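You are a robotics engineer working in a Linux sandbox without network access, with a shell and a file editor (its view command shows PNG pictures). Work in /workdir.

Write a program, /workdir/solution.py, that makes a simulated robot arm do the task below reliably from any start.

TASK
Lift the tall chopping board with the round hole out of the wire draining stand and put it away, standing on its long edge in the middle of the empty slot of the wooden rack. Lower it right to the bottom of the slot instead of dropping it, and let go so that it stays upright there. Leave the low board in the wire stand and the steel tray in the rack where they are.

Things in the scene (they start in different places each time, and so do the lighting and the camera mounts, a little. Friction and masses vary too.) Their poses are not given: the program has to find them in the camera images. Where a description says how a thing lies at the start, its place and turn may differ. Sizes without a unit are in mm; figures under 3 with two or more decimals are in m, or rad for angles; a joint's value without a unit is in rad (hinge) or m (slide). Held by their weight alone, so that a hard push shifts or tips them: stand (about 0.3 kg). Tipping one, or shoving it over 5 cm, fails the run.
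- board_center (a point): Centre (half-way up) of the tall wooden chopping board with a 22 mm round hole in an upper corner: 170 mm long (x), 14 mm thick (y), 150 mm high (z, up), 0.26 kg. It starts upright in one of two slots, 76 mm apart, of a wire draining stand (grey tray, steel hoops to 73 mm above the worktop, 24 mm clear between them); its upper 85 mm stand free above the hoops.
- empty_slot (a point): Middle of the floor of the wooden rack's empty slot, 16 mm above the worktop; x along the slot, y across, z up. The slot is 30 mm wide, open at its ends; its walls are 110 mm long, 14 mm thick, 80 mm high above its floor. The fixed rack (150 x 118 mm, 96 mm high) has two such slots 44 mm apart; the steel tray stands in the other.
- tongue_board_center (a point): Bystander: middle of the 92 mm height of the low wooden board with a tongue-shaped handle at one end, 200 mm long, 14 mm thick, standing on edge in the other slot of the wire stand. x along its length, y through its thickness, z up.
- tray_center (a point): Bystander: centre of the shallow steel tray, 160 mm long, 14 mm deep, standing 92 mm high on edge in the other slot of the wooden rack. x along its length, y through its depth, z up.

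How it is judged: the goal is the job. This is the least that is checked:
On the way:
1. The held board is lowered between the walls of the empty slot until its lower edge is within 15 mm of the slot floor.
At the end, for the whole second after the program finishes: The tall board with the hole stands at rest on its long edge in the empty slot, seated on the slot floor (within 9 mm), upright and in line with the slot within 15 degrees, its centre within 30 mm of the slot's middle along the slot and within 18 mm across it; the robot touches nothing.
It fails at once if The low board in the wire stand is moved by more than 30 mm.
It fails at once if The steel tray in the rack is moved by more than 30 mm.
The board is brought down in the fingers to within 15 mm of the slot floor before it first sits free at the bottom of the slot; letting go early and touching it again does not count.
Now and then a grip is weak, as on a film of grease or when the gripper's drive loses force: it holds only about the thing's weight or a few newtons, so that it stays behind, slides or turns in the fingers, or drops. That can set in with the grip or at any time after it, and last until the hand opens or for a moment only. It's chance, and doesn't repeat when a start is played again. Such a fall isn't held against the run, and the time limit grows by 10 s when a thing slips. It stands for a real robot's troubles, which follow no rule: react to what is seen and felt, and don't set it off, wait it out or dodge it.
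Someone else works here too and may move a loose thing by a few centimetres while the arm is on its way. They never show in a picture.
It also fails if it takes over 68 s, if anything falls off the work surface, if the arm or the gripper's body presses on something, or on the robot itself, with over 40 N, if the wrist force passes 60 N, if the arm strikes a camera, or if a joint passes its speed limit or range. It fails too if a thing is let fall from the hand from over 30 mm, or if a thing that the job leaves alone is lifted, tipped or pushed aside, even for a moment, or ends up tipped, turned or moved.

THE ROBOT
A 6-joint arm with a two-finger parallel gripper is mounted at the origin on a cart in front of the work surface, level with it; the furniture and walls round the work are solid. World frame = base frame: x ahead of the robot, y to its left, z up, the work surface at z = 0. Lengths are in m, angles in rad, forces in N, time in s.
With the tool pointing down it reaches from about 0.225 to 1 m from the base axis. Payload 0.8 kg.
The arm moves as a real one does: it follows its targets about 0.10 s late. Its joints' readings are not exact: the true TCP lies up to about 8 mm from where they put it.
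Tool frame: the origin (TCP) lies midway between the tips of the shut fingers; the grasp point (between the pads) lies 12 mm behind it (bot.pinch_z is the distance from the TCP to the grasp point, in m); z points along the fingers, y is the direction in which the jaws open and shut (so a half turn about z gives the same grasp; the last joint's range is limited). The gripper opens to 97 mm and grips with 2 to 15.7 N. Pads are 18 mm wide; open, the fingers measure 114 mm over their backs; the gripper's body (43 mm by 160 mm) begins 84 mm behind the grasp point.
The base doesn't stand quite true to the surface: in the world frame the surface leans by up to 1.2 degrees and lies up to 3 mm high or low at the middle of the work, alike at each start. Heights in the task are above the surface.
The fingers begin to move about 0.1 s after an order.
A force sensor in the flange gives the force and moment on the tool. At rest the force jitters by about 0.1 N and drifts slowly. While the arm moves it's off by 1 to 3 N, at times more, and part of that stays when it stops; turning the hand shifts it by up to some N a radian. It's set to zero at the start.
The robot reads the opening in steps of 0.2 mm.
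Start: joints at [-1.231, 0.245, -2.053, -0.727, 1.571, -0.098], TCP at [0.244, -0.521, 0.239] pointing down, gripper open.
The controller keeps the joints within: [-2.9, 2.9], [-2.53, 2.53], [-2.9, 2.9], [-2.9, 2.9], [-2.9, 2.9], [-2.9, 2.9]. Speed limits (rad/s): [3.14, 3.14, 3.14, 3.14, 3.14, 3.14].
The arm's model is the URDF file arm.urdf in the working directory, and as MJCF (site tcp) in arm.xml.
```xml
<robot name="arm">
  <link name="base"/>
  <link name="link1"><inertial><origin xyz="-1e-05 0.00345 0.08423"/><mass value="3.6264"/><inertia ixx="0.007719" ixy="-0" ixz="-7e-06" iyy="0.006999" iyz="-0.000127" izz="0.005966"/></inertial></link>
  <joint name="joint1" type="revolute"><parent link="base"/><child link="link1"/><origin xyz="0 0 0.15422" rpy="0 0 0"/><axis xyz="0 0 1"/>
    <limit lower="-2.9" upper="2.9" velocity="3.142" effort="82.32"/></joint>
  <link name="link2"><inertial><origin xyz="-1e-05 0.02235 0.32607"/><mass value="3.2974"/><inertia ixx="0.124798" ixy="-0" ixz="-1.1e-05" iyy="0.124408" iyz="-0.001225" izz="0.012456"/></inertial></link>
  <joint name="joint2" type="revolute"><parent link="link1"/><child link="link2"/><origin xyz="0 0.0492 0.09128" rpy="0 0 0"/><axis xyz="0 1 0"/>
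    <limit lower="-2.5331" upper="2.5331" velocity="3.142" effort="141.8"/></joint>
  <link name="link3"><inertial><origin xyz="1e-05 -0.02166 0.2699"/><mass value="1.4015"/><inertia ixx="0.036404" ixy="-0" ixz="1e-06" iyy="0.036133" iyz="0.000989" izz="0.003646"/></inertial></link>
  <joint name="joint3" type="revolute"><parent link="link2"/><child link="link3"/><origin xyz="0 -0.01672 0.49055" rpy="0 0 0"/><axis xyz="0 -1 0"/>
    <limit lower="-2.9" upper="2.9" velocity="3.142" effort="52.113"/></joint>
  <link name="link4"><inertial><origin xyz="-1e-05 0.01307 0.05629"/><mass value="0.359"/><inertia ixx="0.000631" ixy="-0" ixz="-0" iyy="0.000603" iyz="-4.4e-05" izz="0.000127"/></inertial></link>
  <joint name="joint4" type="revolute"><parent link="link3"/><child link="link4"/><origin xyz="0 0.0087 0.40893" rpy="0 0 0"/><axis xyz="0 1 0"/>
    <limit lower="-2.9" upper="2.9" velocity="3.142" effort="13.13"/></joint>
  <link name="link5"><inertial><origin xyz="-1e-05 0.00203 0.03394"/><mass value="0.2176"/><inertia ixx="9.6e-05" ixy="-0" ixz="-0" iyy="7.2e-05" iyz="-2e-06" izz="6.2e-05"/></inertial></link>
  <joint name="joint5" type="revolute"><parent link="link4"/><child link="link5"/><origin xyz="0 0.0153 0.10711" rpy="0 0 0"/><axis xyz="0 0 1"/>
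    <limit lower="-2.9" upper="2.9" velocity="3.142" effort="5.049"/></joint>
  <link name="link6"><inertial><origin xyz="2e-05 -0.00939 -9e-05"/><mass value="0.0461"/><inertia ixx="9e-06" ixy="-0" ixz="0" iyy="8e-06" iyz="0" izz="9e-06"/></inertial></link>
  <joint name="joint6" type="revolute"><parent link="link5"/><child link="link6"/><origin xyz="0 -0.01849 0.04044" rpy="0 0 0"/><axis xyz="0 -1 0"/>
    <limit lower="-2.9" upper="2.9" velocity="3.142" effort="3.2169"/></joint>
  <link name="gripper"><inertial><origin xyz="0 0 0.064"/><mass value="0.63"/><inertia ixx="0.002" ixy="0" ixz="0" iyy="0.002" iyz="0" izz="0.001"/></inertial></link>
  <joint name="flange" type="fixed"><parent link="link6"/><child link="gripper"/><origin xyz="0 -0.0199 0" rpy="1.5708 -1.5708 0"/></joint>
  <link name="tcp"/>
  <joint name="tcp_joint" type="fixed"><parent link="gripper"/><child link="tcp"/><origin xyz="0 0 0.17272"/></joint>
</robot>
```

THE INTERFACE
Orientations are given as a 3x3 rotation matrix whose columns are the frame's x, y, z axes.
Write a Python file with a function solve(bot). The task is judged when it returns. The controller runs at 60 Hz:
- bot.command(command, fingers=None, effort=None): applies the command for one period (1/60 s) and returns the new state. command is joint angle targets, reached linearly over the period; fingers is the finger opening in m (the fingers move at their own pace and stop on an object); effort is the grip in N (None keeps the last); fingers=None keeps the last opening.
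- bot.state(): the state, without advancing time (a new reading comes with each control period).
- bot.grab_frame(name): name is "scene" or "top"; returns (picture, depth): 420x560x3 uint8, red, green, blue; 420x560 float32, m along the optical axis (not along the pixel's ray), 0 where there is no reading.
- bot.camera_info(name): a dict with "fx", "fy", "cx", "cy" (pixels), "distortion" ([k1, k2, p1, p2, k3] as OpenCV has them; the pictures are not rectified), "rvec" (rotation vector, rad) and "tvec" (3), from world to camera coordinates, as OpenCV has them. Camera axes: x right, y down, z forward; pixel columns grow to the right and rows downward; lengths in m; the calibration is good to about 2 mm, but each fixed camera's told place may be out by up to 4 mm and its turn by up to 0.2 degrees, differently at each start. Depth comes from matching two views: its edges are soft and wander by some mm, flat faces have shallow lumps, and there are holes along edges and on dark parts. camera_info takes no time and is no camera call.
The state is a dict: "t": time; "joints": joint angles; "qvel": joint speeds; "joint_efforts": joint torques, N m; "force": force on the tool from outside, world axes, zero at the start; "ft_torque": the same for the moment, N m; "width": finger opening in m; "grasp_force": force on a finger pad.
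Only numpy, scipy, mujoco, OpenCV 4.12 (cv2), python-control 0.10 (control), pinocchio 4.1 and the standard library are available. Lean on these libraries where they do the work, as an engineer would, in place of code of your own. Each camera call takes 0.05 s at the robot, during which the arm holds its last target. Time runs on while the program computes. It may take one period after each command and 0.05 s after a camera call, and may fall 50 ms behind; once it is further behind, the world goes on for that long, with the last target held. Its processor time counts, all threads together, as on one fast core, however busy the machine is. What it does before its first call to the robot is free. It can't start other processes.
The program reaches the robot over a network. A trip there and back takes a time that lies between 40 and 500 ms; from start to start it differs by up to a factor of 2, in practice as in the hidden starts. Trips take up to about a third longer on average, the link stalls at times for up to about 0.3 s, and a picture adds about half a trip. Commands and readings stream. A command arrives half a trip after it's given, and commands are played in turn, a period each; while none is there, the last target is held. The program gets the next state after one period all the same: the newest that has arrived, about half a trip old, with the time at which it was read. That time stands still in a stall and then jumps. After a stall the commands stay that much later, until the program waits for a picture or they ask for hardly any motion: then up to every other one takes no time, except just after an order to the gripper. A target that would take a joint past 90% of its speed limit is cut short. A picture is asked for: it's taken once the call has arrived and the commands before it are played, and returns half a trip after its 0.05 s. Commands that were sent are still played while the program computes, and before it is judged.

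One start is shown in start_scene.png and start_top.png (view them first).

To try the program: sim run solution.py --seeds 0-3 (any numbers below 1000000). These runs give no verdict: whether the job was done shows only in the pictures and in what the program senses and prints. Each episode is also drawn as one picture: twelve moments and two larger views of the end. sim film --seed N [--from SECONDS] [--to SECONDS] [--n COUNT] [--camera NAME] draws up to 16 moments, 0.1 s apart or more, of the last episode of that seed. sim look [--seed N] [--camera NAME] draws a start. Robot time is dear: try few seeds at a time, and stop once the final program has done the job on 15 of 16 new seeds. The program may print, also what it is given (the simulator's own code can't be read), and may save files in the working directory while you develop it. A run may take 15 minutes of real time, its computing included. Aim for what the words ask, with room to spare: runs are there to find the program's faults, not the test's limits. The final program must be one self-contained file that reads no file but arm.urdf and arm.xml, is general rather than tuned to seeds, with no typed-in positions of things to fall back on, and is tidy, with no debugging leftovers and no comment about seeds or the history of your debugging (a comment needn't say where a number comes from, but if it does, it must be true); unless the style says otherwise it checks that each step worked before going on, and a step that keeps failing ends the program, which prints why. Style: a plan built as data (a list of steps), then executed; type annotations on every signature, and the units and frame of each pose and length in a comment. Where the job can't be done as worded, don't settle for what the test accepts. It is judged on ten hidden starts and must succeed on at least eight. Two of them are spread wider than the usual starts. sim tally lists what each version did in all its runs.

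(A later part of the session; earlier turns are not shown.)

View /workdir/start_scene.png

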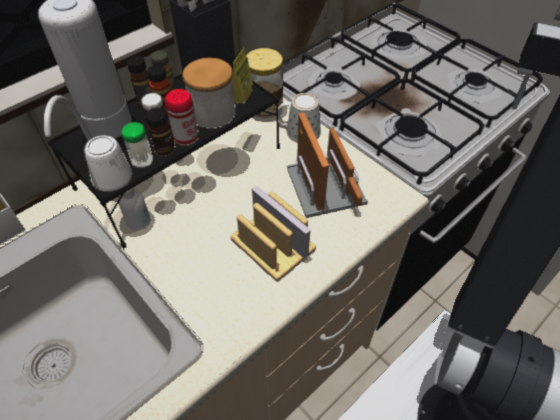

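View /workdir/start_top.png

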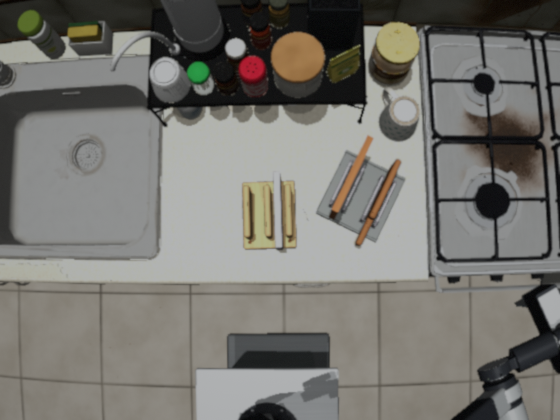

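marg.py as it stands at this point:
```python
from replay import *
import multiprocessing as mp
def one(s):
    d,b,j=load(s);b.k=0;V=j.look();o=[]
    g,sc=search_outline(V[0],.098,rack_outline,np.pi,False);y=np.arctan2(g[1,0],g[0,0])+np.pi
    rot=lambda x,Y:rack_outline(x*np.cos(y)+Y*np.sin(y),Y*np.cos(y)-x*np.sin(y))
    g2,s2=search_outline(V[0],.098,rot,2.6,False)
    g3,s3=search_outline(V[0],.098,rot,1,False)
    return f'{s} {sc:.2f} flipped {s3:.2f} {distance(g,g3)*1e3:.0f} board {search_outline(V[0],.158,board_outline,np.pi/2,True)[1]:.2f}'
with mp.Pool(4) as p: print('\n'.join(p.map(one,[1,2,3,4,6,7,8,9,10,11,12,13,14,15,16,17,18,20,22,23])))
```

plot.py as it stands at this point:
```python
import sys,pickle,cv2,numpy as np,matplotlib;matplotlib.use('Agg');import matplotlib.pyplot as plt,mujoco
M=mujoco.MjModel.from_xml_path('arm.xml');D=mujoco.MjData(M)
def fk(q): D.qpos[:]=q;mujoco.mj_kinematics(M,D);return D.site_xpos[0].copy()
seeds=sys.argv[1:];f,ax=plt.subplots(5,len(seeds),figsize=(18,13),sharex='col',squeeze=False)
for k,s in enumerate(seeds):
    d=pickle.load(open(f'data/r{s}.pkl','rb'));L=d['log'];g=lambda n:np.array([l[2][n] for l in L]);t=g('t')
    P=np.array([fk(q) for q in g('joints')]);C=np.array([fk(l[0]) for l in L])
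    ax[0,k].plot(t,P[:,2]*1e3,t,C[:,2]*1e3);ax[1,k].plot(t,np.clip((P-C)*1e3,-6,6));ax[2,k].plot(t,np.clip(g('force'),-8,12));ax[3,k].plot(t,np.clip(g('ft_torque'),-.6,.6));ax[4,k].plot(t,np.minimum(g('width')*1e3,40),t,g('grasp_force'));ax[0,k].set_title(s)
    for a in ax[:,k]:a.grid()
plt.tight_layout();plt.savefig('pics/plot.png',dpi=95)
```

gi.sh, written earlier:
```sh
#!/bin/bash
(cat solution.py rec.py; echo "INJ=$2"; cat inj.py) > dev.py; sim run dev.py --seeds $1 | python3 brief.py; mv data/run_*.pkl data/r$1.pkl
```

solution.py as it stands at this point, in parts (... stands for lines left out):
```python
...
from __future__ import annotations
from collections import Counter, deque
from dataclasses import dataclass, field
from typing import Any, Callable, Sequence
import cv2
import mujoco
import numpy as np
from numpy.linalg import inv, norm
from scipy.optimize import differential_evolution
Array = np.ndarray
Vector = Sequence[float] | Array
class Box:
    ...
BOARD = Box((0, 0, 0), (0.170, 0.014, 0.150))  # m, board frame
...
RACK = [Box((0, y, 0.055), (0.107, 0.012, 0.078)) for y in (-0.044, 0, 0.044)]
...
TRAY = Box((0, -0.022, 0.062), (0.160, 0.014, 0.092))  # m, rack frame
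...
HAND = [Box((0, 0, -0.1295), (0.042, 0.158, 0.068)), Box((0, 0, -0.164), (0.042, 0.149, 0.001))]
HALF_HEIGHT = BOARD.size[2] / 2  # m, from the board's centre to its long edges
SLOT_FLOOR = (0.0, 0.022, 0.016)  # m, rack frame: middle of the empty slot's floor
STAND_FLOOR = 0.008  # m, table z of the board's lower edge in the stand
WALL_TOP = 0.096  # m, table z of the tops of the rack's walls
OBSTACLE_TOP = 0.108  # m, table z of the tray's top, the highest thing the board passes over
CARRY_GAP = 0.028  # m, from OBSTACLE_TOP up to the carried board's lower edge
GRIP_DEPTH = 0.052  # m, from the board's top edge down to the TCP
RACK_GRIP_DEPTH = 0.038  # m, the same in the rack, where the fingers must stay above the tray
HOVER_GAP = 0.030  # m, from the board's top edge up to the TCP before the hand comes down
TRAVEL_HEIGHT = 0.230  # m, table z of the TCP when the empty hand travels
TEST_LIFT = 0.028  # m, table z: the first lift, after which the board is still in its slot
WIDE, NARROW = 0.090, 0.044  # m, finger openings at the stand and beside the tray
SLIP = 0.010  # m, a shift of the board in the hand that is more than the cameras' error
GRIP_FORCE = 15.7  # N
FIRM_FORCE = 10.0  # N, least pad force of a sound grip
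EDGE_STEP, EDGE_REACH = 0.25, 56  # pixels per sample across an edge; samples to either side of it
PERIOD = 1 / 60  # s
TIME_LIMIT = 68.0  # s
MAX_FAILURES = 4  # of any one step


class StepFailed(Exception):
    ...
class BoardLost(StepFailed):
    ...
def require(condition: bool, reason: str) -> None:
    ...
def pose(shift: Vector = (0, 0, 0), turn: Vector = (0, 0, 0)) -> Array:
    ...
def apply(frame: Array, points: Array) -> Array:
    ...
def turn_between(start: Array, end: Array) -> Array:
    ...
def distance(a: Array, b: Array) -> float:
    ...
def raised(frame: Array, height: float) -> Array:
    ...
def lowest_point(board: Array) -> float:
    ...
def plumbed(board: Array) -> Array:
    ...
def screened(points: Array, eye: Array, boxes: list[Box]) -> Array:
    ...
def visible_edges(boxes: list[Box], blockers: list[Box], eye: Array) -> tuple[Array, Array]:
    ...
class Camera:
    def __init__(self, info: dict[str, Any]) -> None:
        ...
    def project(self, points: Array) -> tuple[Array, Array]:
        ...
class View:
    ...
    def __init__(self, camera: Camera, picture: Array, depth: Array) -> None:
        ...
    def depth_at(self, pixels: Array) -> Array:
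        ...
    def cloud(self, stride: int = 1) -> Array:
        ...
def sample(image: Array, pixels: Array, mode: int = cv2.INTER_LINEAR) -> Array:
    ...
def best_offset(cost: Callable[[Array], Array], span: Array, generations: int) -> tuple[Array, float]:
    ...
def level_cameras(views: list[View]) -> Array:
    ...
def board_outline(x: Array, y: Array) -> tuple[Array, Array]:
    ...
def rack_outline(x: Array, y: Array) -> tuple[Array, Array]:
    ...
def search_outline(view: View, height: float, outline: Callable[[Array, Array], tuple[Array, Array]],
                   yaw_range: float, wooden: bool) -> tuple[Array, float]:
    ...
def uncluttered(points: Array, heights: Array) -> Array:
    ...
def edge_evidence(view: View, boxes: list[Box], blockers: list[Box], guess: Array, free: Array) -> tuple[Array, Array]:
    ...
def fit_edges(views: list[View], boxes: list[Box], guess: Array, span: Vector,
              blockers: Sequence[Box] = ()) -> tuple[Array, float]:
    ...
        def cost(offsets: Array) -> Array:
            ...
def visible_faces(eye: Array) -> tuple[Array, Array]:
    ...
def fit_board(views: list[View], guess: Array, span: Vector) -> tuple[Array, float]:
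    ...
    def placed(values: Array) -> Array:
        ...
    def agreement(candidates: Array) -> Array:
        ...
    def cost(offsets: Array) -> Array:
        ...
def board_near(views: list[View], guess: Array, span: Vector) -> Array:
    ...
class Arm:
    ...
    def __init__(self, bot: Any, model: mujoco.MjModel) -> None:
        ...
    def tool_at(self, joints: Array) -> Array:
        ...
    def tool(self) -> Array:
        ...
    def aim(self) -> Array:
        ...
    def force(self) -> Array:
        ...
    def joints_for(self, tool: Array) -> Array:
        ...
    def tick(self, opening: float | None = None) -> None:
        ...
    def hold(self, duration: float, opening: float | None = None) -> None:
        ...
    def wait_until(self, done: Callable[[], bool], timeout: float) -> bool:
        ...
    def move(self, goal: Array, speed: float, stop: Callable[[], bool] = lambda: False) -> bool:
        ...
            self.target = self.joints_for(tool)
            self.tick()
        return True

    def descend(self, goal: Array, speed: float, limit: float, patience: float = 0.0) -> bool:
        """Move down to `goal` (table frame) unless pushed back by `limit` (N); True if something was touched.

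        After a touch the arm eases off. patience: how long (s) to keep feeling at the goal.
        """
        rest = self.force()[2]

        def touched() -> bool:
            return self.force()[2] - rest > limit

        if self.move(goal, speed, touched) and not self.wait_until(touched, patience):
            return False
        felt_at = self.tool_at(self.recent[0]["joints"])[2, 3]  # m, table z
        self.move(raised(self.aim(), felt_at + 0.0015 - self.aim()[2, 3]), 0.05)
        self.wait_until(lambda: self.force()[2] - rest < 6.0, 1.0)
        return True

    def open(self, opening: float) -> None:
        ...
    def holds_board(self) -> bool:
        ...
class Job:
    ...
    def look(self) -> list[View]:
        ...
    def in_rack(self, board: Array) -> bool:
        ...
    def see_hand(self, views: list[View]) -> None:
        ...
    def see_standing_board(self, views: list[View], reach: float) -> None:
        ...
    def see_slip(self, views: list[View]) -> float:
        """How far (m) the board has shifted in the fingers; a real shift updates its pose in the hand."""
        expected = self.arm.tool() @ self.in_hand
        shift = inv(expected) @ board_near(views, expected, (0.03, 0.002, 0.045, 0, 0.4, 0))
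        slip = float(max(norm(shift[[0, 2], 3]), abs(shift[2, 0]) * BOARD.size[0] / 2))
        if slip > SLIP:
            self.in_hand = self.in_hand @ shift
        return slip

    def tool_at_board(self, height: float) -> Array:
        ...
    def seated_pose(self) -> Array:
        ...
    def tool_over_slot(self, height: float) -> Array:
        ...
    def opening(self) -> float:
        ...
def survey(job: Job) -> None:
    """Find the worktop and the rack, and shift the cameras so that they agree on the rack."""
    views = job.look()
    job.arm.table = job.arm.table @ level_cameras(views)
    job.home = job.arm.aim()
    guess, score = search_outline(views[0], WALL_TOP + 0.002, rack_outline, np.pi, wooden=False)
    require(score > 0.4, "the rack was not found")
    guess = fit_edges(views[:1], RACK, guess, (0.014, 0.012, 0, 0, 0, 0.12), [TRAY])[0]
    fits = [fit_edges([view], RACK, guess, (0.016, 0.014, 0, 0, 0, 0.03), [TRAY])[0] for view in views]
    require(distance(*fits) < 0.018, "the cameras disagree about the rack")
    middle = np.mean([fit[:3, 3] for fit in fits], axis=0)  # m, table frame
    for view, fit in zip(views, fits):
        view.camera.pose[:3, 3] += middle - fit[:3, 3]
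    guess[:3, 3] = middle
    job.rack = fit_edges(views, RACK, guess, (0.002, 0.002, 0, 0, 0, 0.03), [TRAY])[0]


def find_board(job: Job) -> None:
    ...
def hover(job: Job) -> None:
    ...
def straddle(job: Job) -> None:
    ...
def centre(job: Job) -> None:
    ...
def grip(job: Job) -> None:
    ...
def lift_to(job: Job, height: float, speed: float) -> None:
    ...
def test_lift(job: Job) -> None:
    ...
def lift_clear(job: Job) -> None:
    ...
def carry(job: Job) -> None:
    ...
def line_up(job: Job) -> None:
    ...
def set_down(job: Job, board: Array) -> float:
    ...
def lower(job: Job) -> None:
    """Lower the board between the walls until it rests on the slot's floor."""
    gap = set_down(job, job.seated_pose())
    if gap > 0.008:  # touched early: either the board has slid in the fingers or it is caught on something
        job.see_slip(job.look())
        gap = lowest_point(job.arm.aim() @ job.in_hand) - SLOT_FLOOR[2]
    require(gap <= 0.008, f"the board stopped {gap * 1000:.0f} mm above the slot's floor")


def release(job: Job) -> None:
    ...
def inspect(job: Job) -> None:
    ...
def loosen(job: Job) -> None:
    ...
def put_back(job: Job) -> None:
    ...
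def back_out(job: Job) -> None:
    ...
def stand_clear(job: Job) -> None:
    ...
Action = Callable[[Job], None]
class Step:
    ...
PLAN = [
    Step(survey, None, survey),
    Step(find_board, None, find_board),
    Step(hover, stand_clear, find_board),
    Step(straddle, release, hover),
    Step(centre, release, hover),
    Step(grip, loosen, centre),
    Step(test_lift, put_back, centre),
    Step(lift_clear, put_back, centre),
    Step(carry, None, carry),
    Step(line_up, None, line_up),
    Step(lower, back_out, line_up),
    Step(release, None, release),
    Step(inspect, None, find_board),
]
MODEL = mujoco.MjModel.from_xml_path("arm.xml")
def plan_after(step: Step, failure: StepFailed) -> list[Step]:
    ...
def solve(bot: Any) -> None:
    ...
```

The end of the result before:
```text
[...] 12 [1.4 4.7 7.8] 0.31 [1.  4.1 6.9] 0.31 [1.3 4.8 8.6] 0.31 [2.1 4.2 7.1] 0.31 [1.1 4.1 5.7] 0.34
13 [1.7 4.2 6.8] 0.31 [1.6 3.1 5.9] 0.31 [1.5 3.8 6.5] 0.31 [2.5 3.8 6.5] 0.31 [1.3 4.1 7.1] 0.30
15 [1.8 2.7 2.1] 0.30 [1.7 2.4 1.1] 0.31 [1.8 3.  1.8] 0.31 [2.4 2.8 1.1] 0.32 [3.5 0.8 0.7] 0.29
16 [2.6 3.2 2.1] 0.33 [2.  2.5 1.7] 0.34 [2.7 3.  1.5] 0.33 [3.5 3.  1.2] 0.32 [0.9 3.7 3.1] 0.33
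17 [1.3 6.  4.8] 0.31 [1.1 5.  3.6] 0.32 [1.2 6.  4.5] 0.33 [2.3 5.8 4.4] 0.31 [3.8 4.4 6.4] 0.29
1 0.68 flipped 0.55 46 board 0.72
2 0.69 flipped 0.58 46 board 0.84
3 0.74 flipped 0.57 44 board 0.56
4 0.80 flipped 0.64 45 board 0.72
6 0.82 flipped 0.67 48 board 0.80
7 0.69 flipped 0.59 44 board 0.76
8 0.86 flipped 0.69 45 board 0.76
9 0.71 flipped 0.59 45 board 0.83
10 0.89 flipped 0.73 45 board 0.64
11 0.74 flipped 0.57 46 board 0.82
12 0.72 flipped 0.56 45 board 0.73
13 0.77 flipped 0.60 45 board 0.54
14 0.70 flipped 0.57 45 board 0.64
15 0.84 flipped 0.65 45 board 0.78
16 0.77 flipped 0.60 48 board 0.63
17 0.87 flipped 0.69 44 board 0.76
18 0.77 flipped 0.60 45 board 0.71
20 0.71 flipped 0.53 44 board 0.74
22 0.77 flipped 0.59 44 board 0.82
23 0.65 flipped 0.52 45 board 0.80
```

```bash
cd /workdir; python3 - <<'E'
s=open('solution.py').read()
a="    guess = fit_edges(views[:1], RACK, guess, (0.014, 0.012, 0, 0, 0, 0.12), [TRAY])[0]\n"
assert a in s
s=s.replace(a,'''    # In depth alone the rack looks much the same turned half round about the tray; the edges tell the two apart.
    turned = guess @ pose((0, 2 * TRAY.centre[1], 0), (0, 0, np.pi))
    guess = max((fit_edges(views[:1], RACK, start, (0.016, 0.012, 0, 0, 0, 0.12), [TRAY]) for start in (guess, turned)),
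                key=lambda fit: fit[1])[0]
''')
open('solution.py','w').write(s)
m=open('marg.py').read()
m=m[:m.index("    rot=")]+"""    return f'{s} '+' '.join('%.2f'%fit_edges(V[:1],RACK,x,(.016,.012,0,0,0,.12),[TRAY])[1] for x in (g,g@pose((0,-.044,0),(0,0,np.pi))))\n"""+m[m.index("with mp"):].replace("'\\n'.join","' | '.join")
open('marg.py','w').write(m)
i=open('inj.py').read()
i+='''
if INJ[0]=='moved':
    def _mv(f,x):
        def g(job):
            if not getattr(g,'d',0): g.d=1;job.board=job.board@pose(x[:3],x[3:]);print('    INJECT move')
            f(job)
        g.__name__=f.__name__;return g
    _n={s.run:(_mv(s.run,INJ[1][s.run.__name__]) if s.run.__name__ in INJ[1] else s.run) for s in PLAN}
    PLAN=[Step(_n[s.run],s.recover,_n[s.resume_at]) for s in PLAN]
'''
open('inj.py','w').write(i)
E
OMP_NUM_THREADS=1 python3 marg.py
./gi.sh 21 "('lift_clear',45,None,.0155,15)"; ./gi.sh 24 "('lower',20,None,.0155,12)"; ./gi.sh 25 "('lift_clear',30,5,.0148,0)"; ./gi.sh 26 "('moved',{'hover':(.025,-.035,0,0,0,.12),'straddle':(-.015,.025,0,0,0,-.08)})"; ./gi.sh 27 "('lower',90,5,.0148,0)"
```

```text
1 0.27 0.13 | 2 0.24 0.16 | 3 0.26 0.14 | 4 0.26 0.12 | 6 0.24 0.13 | 7 0.24 0.15 | 8 0.27 0.15 | 9 0.26 0.14 | 10 0.22 0.12 | 11 0.26 0.14 | 12 0.27 0.15 | 13 0.25 0.11 | 14 0.24 0.14 | 15 0.24 0.12 | 16 0.28 0.13 | 17 0.26 0.17 | 18 0.24 0.12 | 20 0.23 0.10 | 22 0.25 0.12 | 23 0.22 0.12
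seed 21: ran (60.3 s, 4.32 s of it while the program computed)
  : {'wrist_N': 20.66, 'joint_speed': 0.28}
        0.0 > survey
        1.4 > find_board
        3.5 > hover
        8.1 > straddle
        10.6 > centre
        13.1 > grip
        14.8 > test_lift
        17.4 > lift_clear
        INJECT
    20.2 s: lift_clear failed: the board slipped out of the fingers
        23.1 > find_board
        24.6 > hover
        29.3 > straddle
        31.6 > centre
        34.1 > grip
        35.8 > test_lift
        38.4 > lift_clear
        41.4 > carry
        42.8 > line_up
        45.4 > lower
        52.8 touch at 13.4 above goal
        52.8 > release
        54.8 > inspect
        56.8 > find_board
    The board stands in the slot: 2 mm along, -1 mm across, 1 mm up, 0 deg off.
seed 21 drawn, picture: /workdir/pics/film_36_21.png
seed 24: ran (64.36 s, 5.03 s of it while the program computed)
  : {'wrist_N': 17.75, 'joint_speed': 0.28}
        0.0 > survey
        1.6 > find_board
        3.6 > hover
        7.4 > straddle
        9.8 > centre
        12.3 > grip
        14.0 > test_lift
        16.6 > lift_clear
        19.4 > carry
        21.1 > line_up
        23.7 > lower
        INJECT
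    24.8 s: lower failed: the board slipped out of the fingers
        27.7 > find_board
        29.4 > hover
        33.9 > straddle
        36.2 > centre
        38.4 > grip
        40.0 > test_lift
        42.6 > lift_clear
        45.4 > carry
        46.4 > line_up
        48.8 > lower
        56.3 touch at 13.0 above goal
        56.3 > release
        58.5 > inspect
        60.9 > find_board
    The board stands in the slot: -0 mm along, -0 mm across, 2 mm up, 1 deg off.
seed 24 drawn, picture: /workdir/pics/film_37_24.png
seed 25: ran (58.97 s, 4.02 s of it while the program computed)
  : {'wrist_N': 20.22, 'joint_speed': 0.26}
        0.0 > survey
        1.5 > find_board
        3.6 > hover
        8.0 > straddle
        10.4 > centre
        13.0 > grip
        14.6 > test_lift
        17.3 > lift_clear
        INJECT
          fit [467.1  38.6 159.1] [  0.6   1.2 -51.8] [-0. -0. -0.] 1.07
        20.2 see_slip 51.8 gf 15.7
    20.2 s: lift_clear failed: weak grip: slid 52 mm, 15.7 N on the pads
        27.8 touch at 10.5 above goal
        29.1 > centre
        32.6 > grip
        34.3 > test_lift
        36.9 > lift_clear
        39.8 > carry
        41.8 > line_up
        44.1 > lower
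        51.5 touch at 11.9 above goal
        51.5 > release
        53.6 > inspect
        55.4 > find_board
    The board stands in the slot: 1 mm along, -0 mm across, 2 mm up, 0 deg off.
seed 25 drawn, picture: /workdir/pics/film_38_25.png
seed 26: ran (37.52 s, 3.42 s of it while the program computed)
  : {'wrist_N': 13.94, 'joint_speed': 0.36}
        0.0 > survey
        1.1 > find_board
        INJECT move
        2.7 > hover
          fit [562.2  34.9  84.2] [-20.5  37.5   0. ] [-0.6 -0.  -6.9] 0.71
        INJECT move
        9.0 > straddle
        11.5 > centre
          fit [562.1  35.3  84.2] [ 16.9 -23.4  -0. ] [-0.2 -0.   4.8] 0.86
        14.3 > grip
        15.8 > test_lift
        17.9 > lift_clear
        20.4 > carry
        21.8 > line_up
        23.8 > lower
        30.7 touch at 14.0 above goal
        30.7 > release
        32.6 > inspect
        34.6 > find_board
    The board stands in the slot: -0 mm along, -0 mm across, 1 mm up, 0 deg off.
seed 26 drawn, picture: /workdir/pics/film_39_26.png
seed 27: ran (36.2 s, 3.28 s of it while the program computed)
  : {'wrist_N': 28.0, 'joint_speed': 0.28}
        0.0 > survey
        1.4 > find_board
        3.3 > hover
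        7.2 > straddle
        9.6 > centre
        12.0 > grip
        13.6 > test_lift
        16.1 > lift_clear
        18.8 > carry
        20.4 > line_up
        22.7 > lower
        INJECT
        26.9 touch at 47.1 above goal
          fit [550.  117.4  95.7] [ -1.   -0.9 -49.5] [-0.  -0.4  0. ] 0.71
        28.4 see_slip 49.5 gf 15.7
        28.4 > release
        30.2 > inspect
        32.7 > find_board
    The board stands in the slot: 1 mm along, -1 mm across, 3 mm up, 0 deg off.
seed 27 drawn, picture: /workdir/pics/film_40_27.png
```

```bash
cd /workdir; python3 plot.py 11 15 9
```

View /workdir/pics/plot.png

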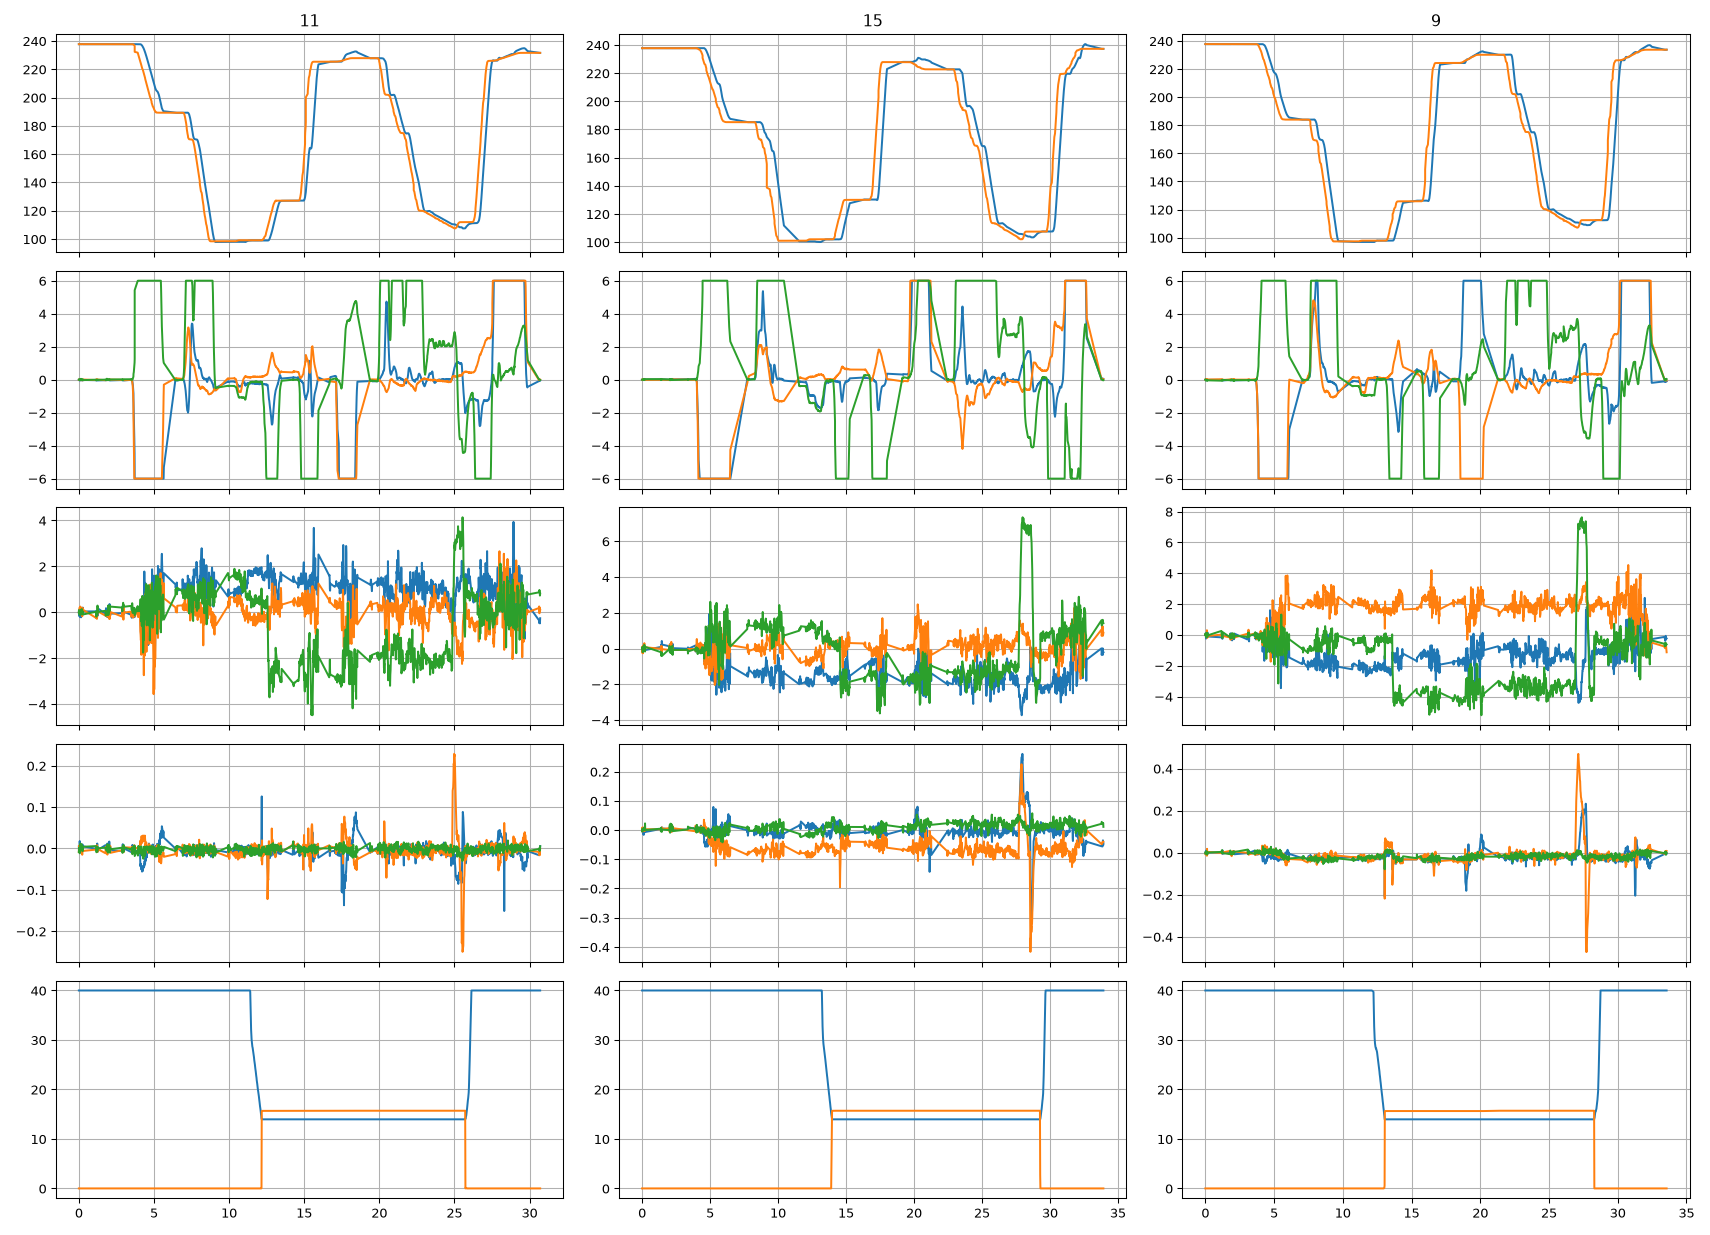

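```bash
cd /workdir; python3 - <<'E'
s=open('solution.py').read()
def rep(a,b):
    global s
    assert s.count(a)==1,a
    s=s.replace(a,b)
def between(a,b,new):
    global s
    i=s.index(a);j=s.index(b,i);s=s[:i]+new+s[j:]
between("        After a touch the arm eases off","    def open(",'''        If the push grows hard the arm eases off. patience: how long (s) to keep feeling at the goal.
        """
        rest = self.force()[2]

        def push() -> float:
            return self.force()[2] - rest

        if self.move(goal, speed, lambda: push() > limit) and not self.wait_until(lambda: push() > limit, patience):
            return False
        felt_at = self.tool_at(self.recent[0]["joints"])[2, 3]  # m, table z
        if self.wait_until(lambda: push() > HARD_PUSH, 0.6):
            self.move(raised(self.aim(), felt_at + 0.001 - self.aim()[2, 3]), 0.05)
            self.wait_until(lambda: push() < HARD_PUSH, 1.0)
        return True

''')
rep("EDGE_STEP, EDGE","HARD_PUSH = 10.0  # N\nEDGE_STEP, EDGE")
rep("(0.03, 0.002, 0.045, 0, 0.4, 0)","(0.03, 0.002, 0.055, 0, 0.4, 0)")
rep("gap = lowest_point(job.arm.aim() @ job.in_hand) - SLOT_FLOOR[2]","gap = (job.arm.aim() @ job.in_hand)[2, 3] - job.seated_pose()[2, 3]")
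open('solution.py','w').write(s)
E
awk 'length>120' solution.py; python3 -m pyflakes solution.py; cat solution.py | sed -n '1,135p;395,760p'
```

```bash
cd /workdir; ./gi.sh 28 "('carry',1,None,0,1e4)" | grep -v " > "
```

```text
"""Move the tall chopping board from the wire stand into the empty slot of the wooden rack.

Lengths are in m, angles in rad, forces in N and times in s. A pose is a 4x4 matrix. Frames:
  base   the robot's own frame
  table  the base frame tilted and raised so that z = 0 is the worktop
  tool   origin at the TCP, z along the fingers, y the way the jaws open
  board  origin at its centre, x along its length, y through its thickness, z up
  rack   origin on the worktop under its middle, x along the slots, +y towards the empty slot
"""
from __future__ import annotations

from collections import Counter, deque
from dataclasses import dataclass, field
from typing import Any, Callable, Sequence

import cv2
import mujoco
import numpy as np
from numpy.linalg import inv, norm
from scipy.optimize import differential_evolution

Array = np.ndarray
Vector = Sequence[float] | Array


@dataclass(frozen=True)
class Box:
    centre: tuple[float, float, float]  # m, frame of the thing it is part of
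    size: tuple[float, float, float]  # m, along that frame's axes


BOARD = Box((0, 0, 0), (0.170, 0.014, 0.150))  # m, board frame
# m, rack frame; a little undersize, because the edges are rounded
RACK = [Box((0, y, 0.055), (0.107, 0.012, 0.078)) for y in (-0.044, 0, 0.044)]
RACK += [Box((0, 0, 0.009), (0.148, 0.116, 0.014))]
TRAY = Box((0, -0.022, 0.062), (0.160, 0.014, 0.092))  # m, rack frame
# m, tool frame: the gripper's dark body and the light plate on top of it
HAND = [Box((0, 0, -0.1295), (0.042, 0.158, 0.068)), Box((0, 0, -0.164), (0.042, 0.149, 0.001))]

HALF_HEIGHT = BOARD.size[2] / 2  # m, from the board's centre to its long edges
SLOT_FLOOR = (0.0, 0.022, 0.016)  # m, rack frame: middle of the empty slot's floor
STAND_FLOOR = 0.008  # m, table z of the board's lower edge in the stand
WALL_TOP = 0.096  # m, table z of the tops of the rack's walls
OBSTACLE_TOP = 0.108  # m, table z of the tray's top, the highest thing the board passes over
CARRY_GAP = 0.028  # m, from OBSTACLE_TOP up to the carried board's lower edge
GRIP_DEPTH = 0.052  # m, from the board's top edge down to the TCP
RACK_GRIP_DEPTH = 0.038  # m, the same in the rack, where the fingers must stay above the tray
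HOVER_GAP = 0.030  # m, from the board's top edge up to the TCP before the hand comes down
TRAVEL_HEIGHT = 0.230  # m, table z of the TCP when the empty hand travels
TEST_LIFT = 0.028  # m, table z: the first lift, after which the board is still in its slot
WIDE, NARROW = 0.090, 0.044  # m, finger openings at the stand and beside the tray
SLIP = 0.010  # m, a shift of the board in the hand that is more than the cameras' error
GRIP_FORCE = 15.7  # N
FIRM_FORCE = 10.0  # N, least pad force of a sound grip
HARD_PUSH = 10.0  # N
EDGE_STEP, EDGE_REACH = 0.25, 56  # pixels per sample across an edge; samples to either side of it
PERIOD = 1 / 60  # s
TIME_LIMIT = 68.0  # s
MAX_FAILURES = 4  # of any one step


class StepFailed(Exception):
    """A step's check did not pass; the message says why."""


class BoardLost(StepFailed):
    """The board is no longer between the fingers."""


def require(condition: bool, reason: str) -> None:
    if not condition:
        raise StepFailed(reason)


# ---------------------------------------------------------------- geometry

def pose(shift: Vector = (0, 0, 0), turn: Vector = (0, 0, 0)) -> Array:
    """Pose from a translation (m) and a rotation vector (rad), both in the parent frame."""
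    result = np.eye(4)
    result[:3, :3] = cv2.Rodrigues(np.array(turn, float))[0]
    result[:3, 3] = shift
    return result


def apply(frame: Array, points: Array) -> Array:
    """Points (m) given in `frame`, expressed in that frame's parent."""
    return points @ frame[:3, :3].T + frame[:3, 3]


def turn_between(start: Array, end: Array) -> Array:
    """Rotation vector (rad, the poses' common frame) from one pose to the other."""
    return cv2.Rodrigues(end[:3, :3] @ start[:3, :3].T)[0].ravel()


def distance(a: Array, b: Array) -> float:
    """Distance (m) between the origins of two poses in a common frame."""
    return float(norm(a[:3, 3] - b[:3, 3]))


def raised(frame: Array, height: float) -> Array:
    """A table-frame pose moved up by `height` (m)."""
    return pose((0, 0, height)) @ frame


def lowest_point(board: Array) -> float:
    """Table z (m) of the lowest corner of the board at this table-frame pose."""
    return float(board[2, 3] - np.abs(board[2, :3]) @ BOARD.size / 2)


def plumbed(board: Array) -> Array:
    """The board's table-frame pose, made exactly upright if its lean is within the cameras' error."""
    if board[2, 2] < np.cos(0.04):
        return board
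    return pose(board[:3, 3], (0, 0, np.arctan2(board[1, 0], board[0, 0])))


def screened(points: Array, eye: Array, boxes: list[Box]) -> Array:
    """Which points (m) have a box between them and `eye` (m); all in the boxes' frame."""
    result = np.zeros(len(points), bool)
    for box in boxes:
        half = np.array(box.size) / 2 - 2e-5
        crossings = np.stack([(box.centre + side * half - points) / (eye - points) for side in (-1, 1)])
        enter, leave = crossings.min(0).max(1), crossings.max(0).min(1)
        result |= (enter < leave) & (leave > 0)
    return result


def visible_edges(boxes: list[Box], blockers: list[Box], eye: Array) -> tuple[Array, Array]:
    """Points (m) on the box edges seen from `eye` (m), and their directions; all in the boxes' frame."""
    points, directions = [], []
    for box in boxes:
        for axis in range(3):
            along = np.linspace(-1, 1, int(box.size[axis] / 0.004) + 2)[1:-1]
            for corner in ((-1, -1), (-1, 1), (1, -1), (1, 1)):
                unit = np.insert(np.tile(corner, (len(along), 1)).astype(float), axis, along, axis=1)
def board_near(views: list[View], guess: Array, span: Vector) -> Array:
    """The table-frame pose from fit_board; fails the step if the board is not there."""
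    board, score = fit_board(views, guess, span)
    require(score > 0.35, "the board is not seen where it should be")
    return board


# ---------------------------------------------------------------- motion

class Arm:
    """Cartesian moves of the tool, in the table frame."""

    def __init__(self, bot: Any, model: mujoco.MjModel) -> None:
        self.bot = bot
        self.model, self.data = model, mujoco.MjData(model)
        self.state = bot.state()
        self.target = np.array(self.state["joints"])  # rad, last joint command
        self.table = np.eye(4)  # pose of the table frame in the base frame
        self.error = np.zeros(3)  # m, table frame: the TCP as seen minus the TCP as the joints put it
        self.carrying = False
        self.recent = deque([self.state], maxlen=8)

    def tool_at(self, joints: Array) -> Array:
        """Table-frame tool pose for these joint angles (rad)."""
        self.data.qpos[:] = joints
        mujoco.mj_kinematics(self.model, self.data)
        tool = pose(self.data.site("tcp").xpos)
        tool[:3, :3] = self.data.site("tcp").xmat.reshape(3, 3)
        return pose(self.error) @ inv(self.table) @ tool

    def tool(self) -> Array:
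        """Table-frame tool pose at the newest reading."""
        return self.tool_at(self.state["joints"])

    def aim(self) -> Array:
        """Table-frame tool pose last commanded."""
        return self.tool_at(self.target)

    def force(self) -> Array:
        """Force on the tool (N, base axes), smoothed over the last readings."""
        return np.mean([state["force"] for state in self.recent], axis=0)

    def joints_for(self, tool: Array) -> Array:
        """Joint angles (rad) for a table-frame tool pose close to the last command."""
        joints, jacobian = self.target.copy(), np.zeros((6, 6))
        to_base = self.table[:3, :3]
        for _ in range(2):
            now = self.tool_at(joints)
            mujoco.mj_comPos(self.model, self.data)
            mujoco.mj_jacSite(self.model, self.data, jacobian[:3], jacobian[3:], self.model.site("tcp").id)
            miss = np.concatenate([to_base @ (tool[:3, 3] - now[:3, 3]), to_base @ turn_between(now, tool)])
            joints += np.linalg.solve(jacobian, miss)
        require(bool(np.all(np.abs(joints) < self.model.jnt_range[:, 1] - 0.03))
                and np.abs(joints - self.target).max() < 2.5 * PERIOD, "the pose is out of the arm's reach")
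        return joints

    def tick(self, opening: float | None = None) -> None:
        """Send the current joint target, and a finger opening (m) if given, for one period.

        Raises BoardLost as soon as the fingers shut while the board is being carried.
        """
        self.state = self.bot.command(self.target, fingers=opening, effort=GRIP_FORCE)
        self.recent.append(self.state)
        if self.carrying and not self.holds_board():
            self.carrying = False
            raise BoardLost("the board slipped out of the fingers")

    def hold(self, duration: float, opening: float | None = None) -> None:
        for _ in range(round(duration / PERIOD)):
            self.tick(opening)

    def wait_until(self, done: Callable[[], bool], timeout: float) -> bool:
        """Hold still until `done`, for at most `timeout` (s)."""
        for _ in range(round(timeout / PERIOD)):
            if done():
                return True
            self.tick()
        return done()

    def move(self, goal: Array, speed: float, stop: Callable[[], bool] = lambda: False) -> bool:
        """Go straight to a table-frame tool pose at up to `speed` (m/s); False if `stop` cut it short."""
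        start = self.aim()
        shift, turn = goal[:3, 3] - start[:3, 3], turn_between(start, goal)
        cruise = max(round(max(norm(shift) / speed, norm(turn) / 1.0) / PERIOD), 1)  # periods
        ramp = np.hanning(round((0.3 + speed) / PERIOD))
        progress = np.cumsum(np.convolve(np.ones(cruise), ramp))
        for share in progress / progress[-1]:
            if stop():
                return False
            tool = pose(start[:3, 3] + share * shift)
            tool[:3, :3] = pose(turn=share * turn)[:3, :3] @ start[:3, :3]
            self.target = self.joints_for(tool)
            self.tick()
        return True

    def descend(self, goal: Array, speed: float, limit: float, patience: float = 0.0) -> bool:
        """Move down to `goal` (table frame) unless pushed back by `limit` (N); True if something was touched.

        If the push grows hard the arm eases off. patience: how long (s) to keep feeling at the goal.
        """
        rest = self.force()[2]

        def push() -> float:
            return self.force()[2] - rest

        if self.move(goal, speed, lambda: push() > limit) and not self.wait_until(lambda: push() > limit, patience):
            return False
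        felt_at = self.tool_at(self.recent[0]["joints"])[2, 3]  # m, table z
        if self.wait_until(lambda: push() > HARD_PUSH, 0.6):
            self.move(raised(self.aim(), felt_at + 0.001 - self.aim()[2, 3]), 0.05)
            self.wait_until(lambda: push() < HARD_PUSH, 1.0)
        return True

    def open(self, opening: float) -> None:
        """Open the fingers to `opening` (m), the first few mm slowly so that the board is not flicked."""
        self.carrying = False
        for width in np.arange(self.state["width"], min(opening, self.state["width"] + 0.006), 0.03 * PERIOD):
            self.tick(width)
        self.tick(opening)
        require(self.wait_until(lambda: abs(self.state["width"] - opening) < 0.004, 2.0), "the fingers did not open")

    def holds_board(self) -> bool:
        return abs(self.state["width"] - BOARD.size[1]) < 0.004


# ---------------------------------------------------------------- the job

@dataclass
class Job:
    bot: Any
    arm: Arm
    cameras: dict[str, Camera]
    home: Array = field(default_factory=pose)  # table frame: tool pose at the start, out of the cameras' way
    rack: Array = field(default_factory=pose)  # table frame
    board: Array = field(default_factory=pose)  # table frame: where the board was last seen standing free
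    in_hand: Array = field(default_factory=pose)  # tool frame: the held board's pose

    def look(self) -> list[View]:
        """A picture from each camera, top first, once the arm has come to rest."""
        self.arm.hold(0.3)
        frames = {name: self.bot.grab_frame(name) for name in self.cameras}
        self.arm.hold(len(self.arm.recent) * PERIOD)
        return [View(self.cameras[name], *frame) for name, frame in frames.items()]

    def in_rack(self, board: Array) -> bool:
        """Whether a board at this table-frame pose is in or above the rack."""
        return bool(norm(board[:2, 3] - self.rack[:2, 3]) < 0.07)

    def see_hand(self, views: list[View]) -> None:
        """Correct the arm's idea of where the tool is."""
        told = self.arm.tool()
        seen, score = fit_edges(views, HAND, told, (0.016, 0.016, 0.018, 0, 0, 0.02))
        require(score > 0.15, "the hand is not seen where it should be")
        self.arm.error += seen[:3, 3] - told[:3, 3]

    def see_standing_board(self, views: list[View], reach: float) -> None:
        """Update the pose of the free-standing board, which may have been moved by up to `reach` (m)."""
        self.board = plumbed(board_near(views, self.board, (reach, reach, 0, 0.15, 0, 5 * reach)))

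    def see_slip(self, views: list[View]) -> float:
        """How far (m) the board has shifted in the fingers; a real shift updates its pose in the hand."""
        expected = self.arm.tool() @ self.in_hand
        shift = inv(expected) @ board_near(views, expected, (0.03, 0.002, 0.055, 0, 0.4, 0))
        slip = float(max(norm(shift[[0, 2], 3]), abs(shift[2, 0]) * BOARD.size[0] / 2))
        if slip > SLIP:
            self.in_hand = self.in_hand @ shift
        return slip

    def tool_at_board(self, height: float) -> Array:
        """Table-frame tool pose `height` (m) above the middle of the board's top edge, with the wrist mid-range."""
        tool = self.board @ pose((0, 0, HALF_HEIGHT + height), (np.pi, 0, 0))
        return tool if tool[:2, 0] @ tool[:2, 3] > 0 else tool @ pose(turn=(0, 0, np.pi))

    def seated_pose(self) -> Array:
        """Table-frame pose of the board standing in the middle of the slot, facing as it does now."""
        seat = raised(self.rack @ pose(SLOT_FLOOR), HALF_HEIGHT)
        return seat if seat[:3, 0] @ self.board[:3, 0] > 0 else seat @ pose(turn=(0, 0, np.pi))

    def tool_over_slot(self, height: float) -> Array:
        """Table-frame tool pose that holds the board over the slot, its lower edge at `height` (m, table z)."""
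        return raised(self.seated_pose(), height - SLOT_FLOOR[2]) @ inv(self.in_hand)

    def opening(self) -> float:
        """Finger opening (m) that keeps clear of the board's neighbours."""
        return NARROW if self.in_rack(self.board) else WIDE


def survey(job: Job) -> None:
    """Find the worktop and the rack, and shift the cameras so that they agree on the rack."""
    views = job.look()
    job.arm.table = job.arm.table @ level_cameras(views)
    job.home = job.arm.aim()
    guess, score = search_outline(views[0], WALL_TOP + 0.002, rack_outline, np.pi, wooden=False)
    require(score > 0.4, "the rack was not found")
    # In depth alone the rack looks much the same turned half round about the tray; the edges tell the two apart.
    turned = guess @ pose((0, 2 * TRAY.centre[1], 0), (0, 0, np.pi))
    guess = max((fit_edges(views[:1], RACK, start, (0.016, 0.012, 0, 0, 0, 0.12), [TRAY]) for start in (guess, turned)),
                key=lambda fit: fit[1])[0]
    fits = [fit_edges([view], RACK, guess, (0.016, 0.014, 0, 0, 0, 0.03), [TRAY])[0] for view in views]
    require(distance(*fits) < 0.018, "the cameras disagree about the rack")
    middle = np.mean([fit[:3, 3] for fit in fits], axis=0)  # m, table frame
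    for view, fit in zip(views, fits):
        view.camera.pose[:3, 3] += middle - fit[:3, 3]
    guess[:3, 3] = middle
    job.rack = fit_edges(views, RACK, guess, (0.002, 0.002, 0, 0, 0, 0.03), [TRAY])[0]


def find_board(job: Job) -> None:
    """Search the whole worktop for the standing board."""
    views = job.look()
    foot, score = search_outline(views[0], STAND_FLOOR + 2 * HALF_HEIGHT, board_outline, np.pi / 2, wooden=True)
    require(score > 0.25, "no upright board was found")
    guess = raised(foot, HALF_HEIGHT + (SLOT_FLOOR[2] if job.in_rack(foot) else STAND_FLOOR))
    job.board = plumbed(board_near(views, guess, (0.02, 0.02, 0.012, 0.25, 0, 0.15)))


def hover(job: Job) -> None:
    """Bring the open hand above the board, and follow the board if it was moved meanwhile."""
    arm = job.arm
    arm.tick(job.opening())
    for _ in range(3):
        arm.move(job.tool_at_board(HOVER_GAP), 0.35)
        views = job.look()
        job.see_hand(views)
        job.see_standing_board(views, 0.06)
        if distance(arm.tool(), job.tool_at_board(HOVER_GAP)) < 0.025:
            return
    raise StepFailed("the board keeps moving")


def straddle(job: Job) -> None:
    """Lower the open fingers on either side of the board, staying above its neighbours."""
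    job.arm.move(job.tool_at_board(0.02), 0.1)
    touched = job.arm.descend(job.tool_at_board(-RACK_GRIP_DEPTH), 0.05, 6.0)
    require(not touched, "the fingers met something on the way down")


def centre(job: Job) -> None:
    """Centre the fingers on the board, so that closing them does not shove the stand."""
    arm = job.arm
    views = job.look()
    job.see_hand(views)
    job.see_standing_board(views, 0.05)
    goal = job.tool_at_board(-RACK_GRIP_DEPTH if job.in_rack(job.board) else -GRIP_DEPTH)
    require(abs((inv(arm.tool()) @ goal)[1, 3]) < arm.state["width"] / 2, "the board is not between the fingers")
    require(not arm.descend(goal, 0.04, 6.0), "the fingers met something beside the board")


def grip(job: Job) -> None:
    """Close the fingers, the last part slowly."""
    arm = job.arm
    arm.hold(0.5, 0.028)
    for width in np.arange(0.028, 0.010, -0.025 * PERIOD):
        arm.tick(width)
    arm.tick(0.0)
    firm = arm.wait_until(lambda: arm.holds_board() and arm.state["grasp_force"] > FIRM_FORCE, 1.2)
    require(firm, f"no firm grip: {arm.state['width'] * 1000:.0f} mm, {arm.state['grasp_force']:.1f} N")
    job.in_hand = inv(arm.aim()) @ job.board
    arm.carrying = True


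def lift_to(job: Job, height: float, speed: float) -> None:
    """Raise the board's lower edge to `height` (m, table z) at `speed` (m/s), and see that the grip holds."""
    arm = job.arm
    arm.move(raised(arm.aim(), height - lowest_point(arm.aim() @ job.in_hand)), speed)
    slip = job.see_slip(job.look())
    require(slip <= SLIP and arm.state["grasp_force"] > FIRM_FORCE,
            f"weak grip: slid {slip * 1000:.0f} mm, {arm.state['grasp_force']:.1f} N on the pads")


def test_lift(job: Job) -> None:
    """Lift the board a little, so that it is still within its slot."""
    lift_to(job, lowest_point(job.board) + TEST_LIFT, 0.04)


def lift_clear(job: Job) -> None:
    """Lift the board above everything it must pass over."""
    lift_to(job, OBSTACLE_TOP + CARRY_GAP, 0.15)


def carry(job: Job) -> None:
    """Take the board over the slot."""
    job.arm.move(job.tool_over_slot(OBSTACLE_TOP + CARRY_GAP), 0.25)


def line_up(job: Job) -> None:
    """Look at the hand and the board in it, and put the lower edge just above the slot's mouth."""
    views = job.look()
    job.see_hand(views)
    job.see_slip(views)
    job.arm.move(job.tool_over_slot(OBSTACLE_TOP + 0.008), 0.08)


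def set_down(job: Job, board: Array) -> float:
    """Lower the held board by feel towards resting at `board` (table frame); returns the gap (m) left under it."""
    arm = job.arm
    rest = board @ inv(job.in_hand)  # table frame, tool
    depth = HALF_HEIGHT - abs(job.in_hand[2, 3])  # m, from the board's top edge down to the TCP
    stages = (  # gap (m), speed (m/s), force that counts as a touch (N), time to keep feeling (s)
        (0.095, 0.08, 6.0, 0.0),
        (max(depth - 0.005, 0.012), 0.028, 6.0, 0.0),  # into the slot, where shut fingers could land on a fallen board
        (0.010, 0.05, 6.0, 0.0),
        (-0.010, 0.006, 3.0, 0.7),
    )
    for gap, speed, limit, patience in stages:
        goal = raised(rest, gap)
        if goal[2, 3] < arm.aim()[2, 3] and arm.descend(goal, speed, limit, patience):
            break
    return float(arm.aim()[2, 3] - rest[2, 3])


def lower(job: Job) -> None:
    """Lower the board between the walls until it rests on the slot's floor."""
    gap = set_down(job, job.seated_pose())
    if gap > 0.008:  # touched early: either the board has slid in the fingers or it is caught on something
        job.see_slip(job.look())
        gap = (job.arm.aim() @ job.in_hand)[2, 3] - job.seated_pose()[2, 3]
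    require(gap <= 0.008, f"the board stopped {gap * 1000:.0f} mm above the slot's floor")


def release(job: Job) -> None:
    """Let go of the board, if it is still held, and draw the fingers up."""
    arm = job.arm
    if arm.holds_board():
        arm.open(NARROW)
    arm.move(raised(arm.aim(), max(TRAVEL_HEIGHT - arm.aim()[2, 3], 0)), 0.15)


def inspect(job: Job) -> None:
    """See that the board stands seated, upright and centred in the slot."""
    if job.arm.state["t"] > TIME_LIMIT - 8:
        print("The board was set down in the slot; there is no time left to inspect it.")
        return
    job.arm.move(job.home, 0.4)
    find_board(job)
    seat = job.seated_pose()
    along, across, up = (inv(seat) @ job.board)[:3, 3]  # m, seated board's frame
    tilt = np.degrees(norm(turn_between(seat, job.board)))
    report = f"{along * 1000:.0f} mm along, {across * 1000:.0f} mm across, {up * 1000:.0f} mm up, {tilt:.0f} deg off"
    require(abs(along) < 0.02 and abs(across) < 0.015 and abs(up) < 0.008 and tilt < 14,
            f"the board is not properly in the slot: {report}")
    print(f"The board stands in the slot: {report}.")


def loosen(job: Job) -> None:
    """Open the fingers where they are."""
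    job.arm.open(job.opening())


def put_back(job: Job) -> None:
    """Stand the board where it was picked up, and open the fingers."""
    gap = (job.arm.aim() @ job.in_hand)[2, 3] - job.board[2, 3]  # m
    if gap > 0.005:
        job.arm.move(raised(job.board, gap) @ inv(job.in_hand), 0.05)
        set_down(job, job.board)
    loosen(job)


def back_out(job: Job) -> None:
    """Raise the held board out of the slot."""
    job.arm.move(job.tool_over_slot(OBSTACLE_TOP + CARRY_GAP / 2), 0.1)


def stand_clear(job: Job) -> None:
    """Take the empty hand out of the cameras' way."""
    release(job)
```

```text
seed 28: ran (35.01 s, 3.05 s of it while the program computed)
  : {'wrist_N': 4.08, 'joint_speed': 0.26}
        INJECT
          fit [ 498.2 -250.3  195. ] [  0.5  -0.1 -13.1] [-0.   0.3  0. ] 0.93
        21.2 see_slip 13.1 gf 2.0
        28.4 touch at 8.3 above goal
    The board stands in the slot: -1 mm along, -0 mm across, 1 mm up, 0 deg off.
seed 28 drawn, picture: /workdir/pics/film_41_28.png
```

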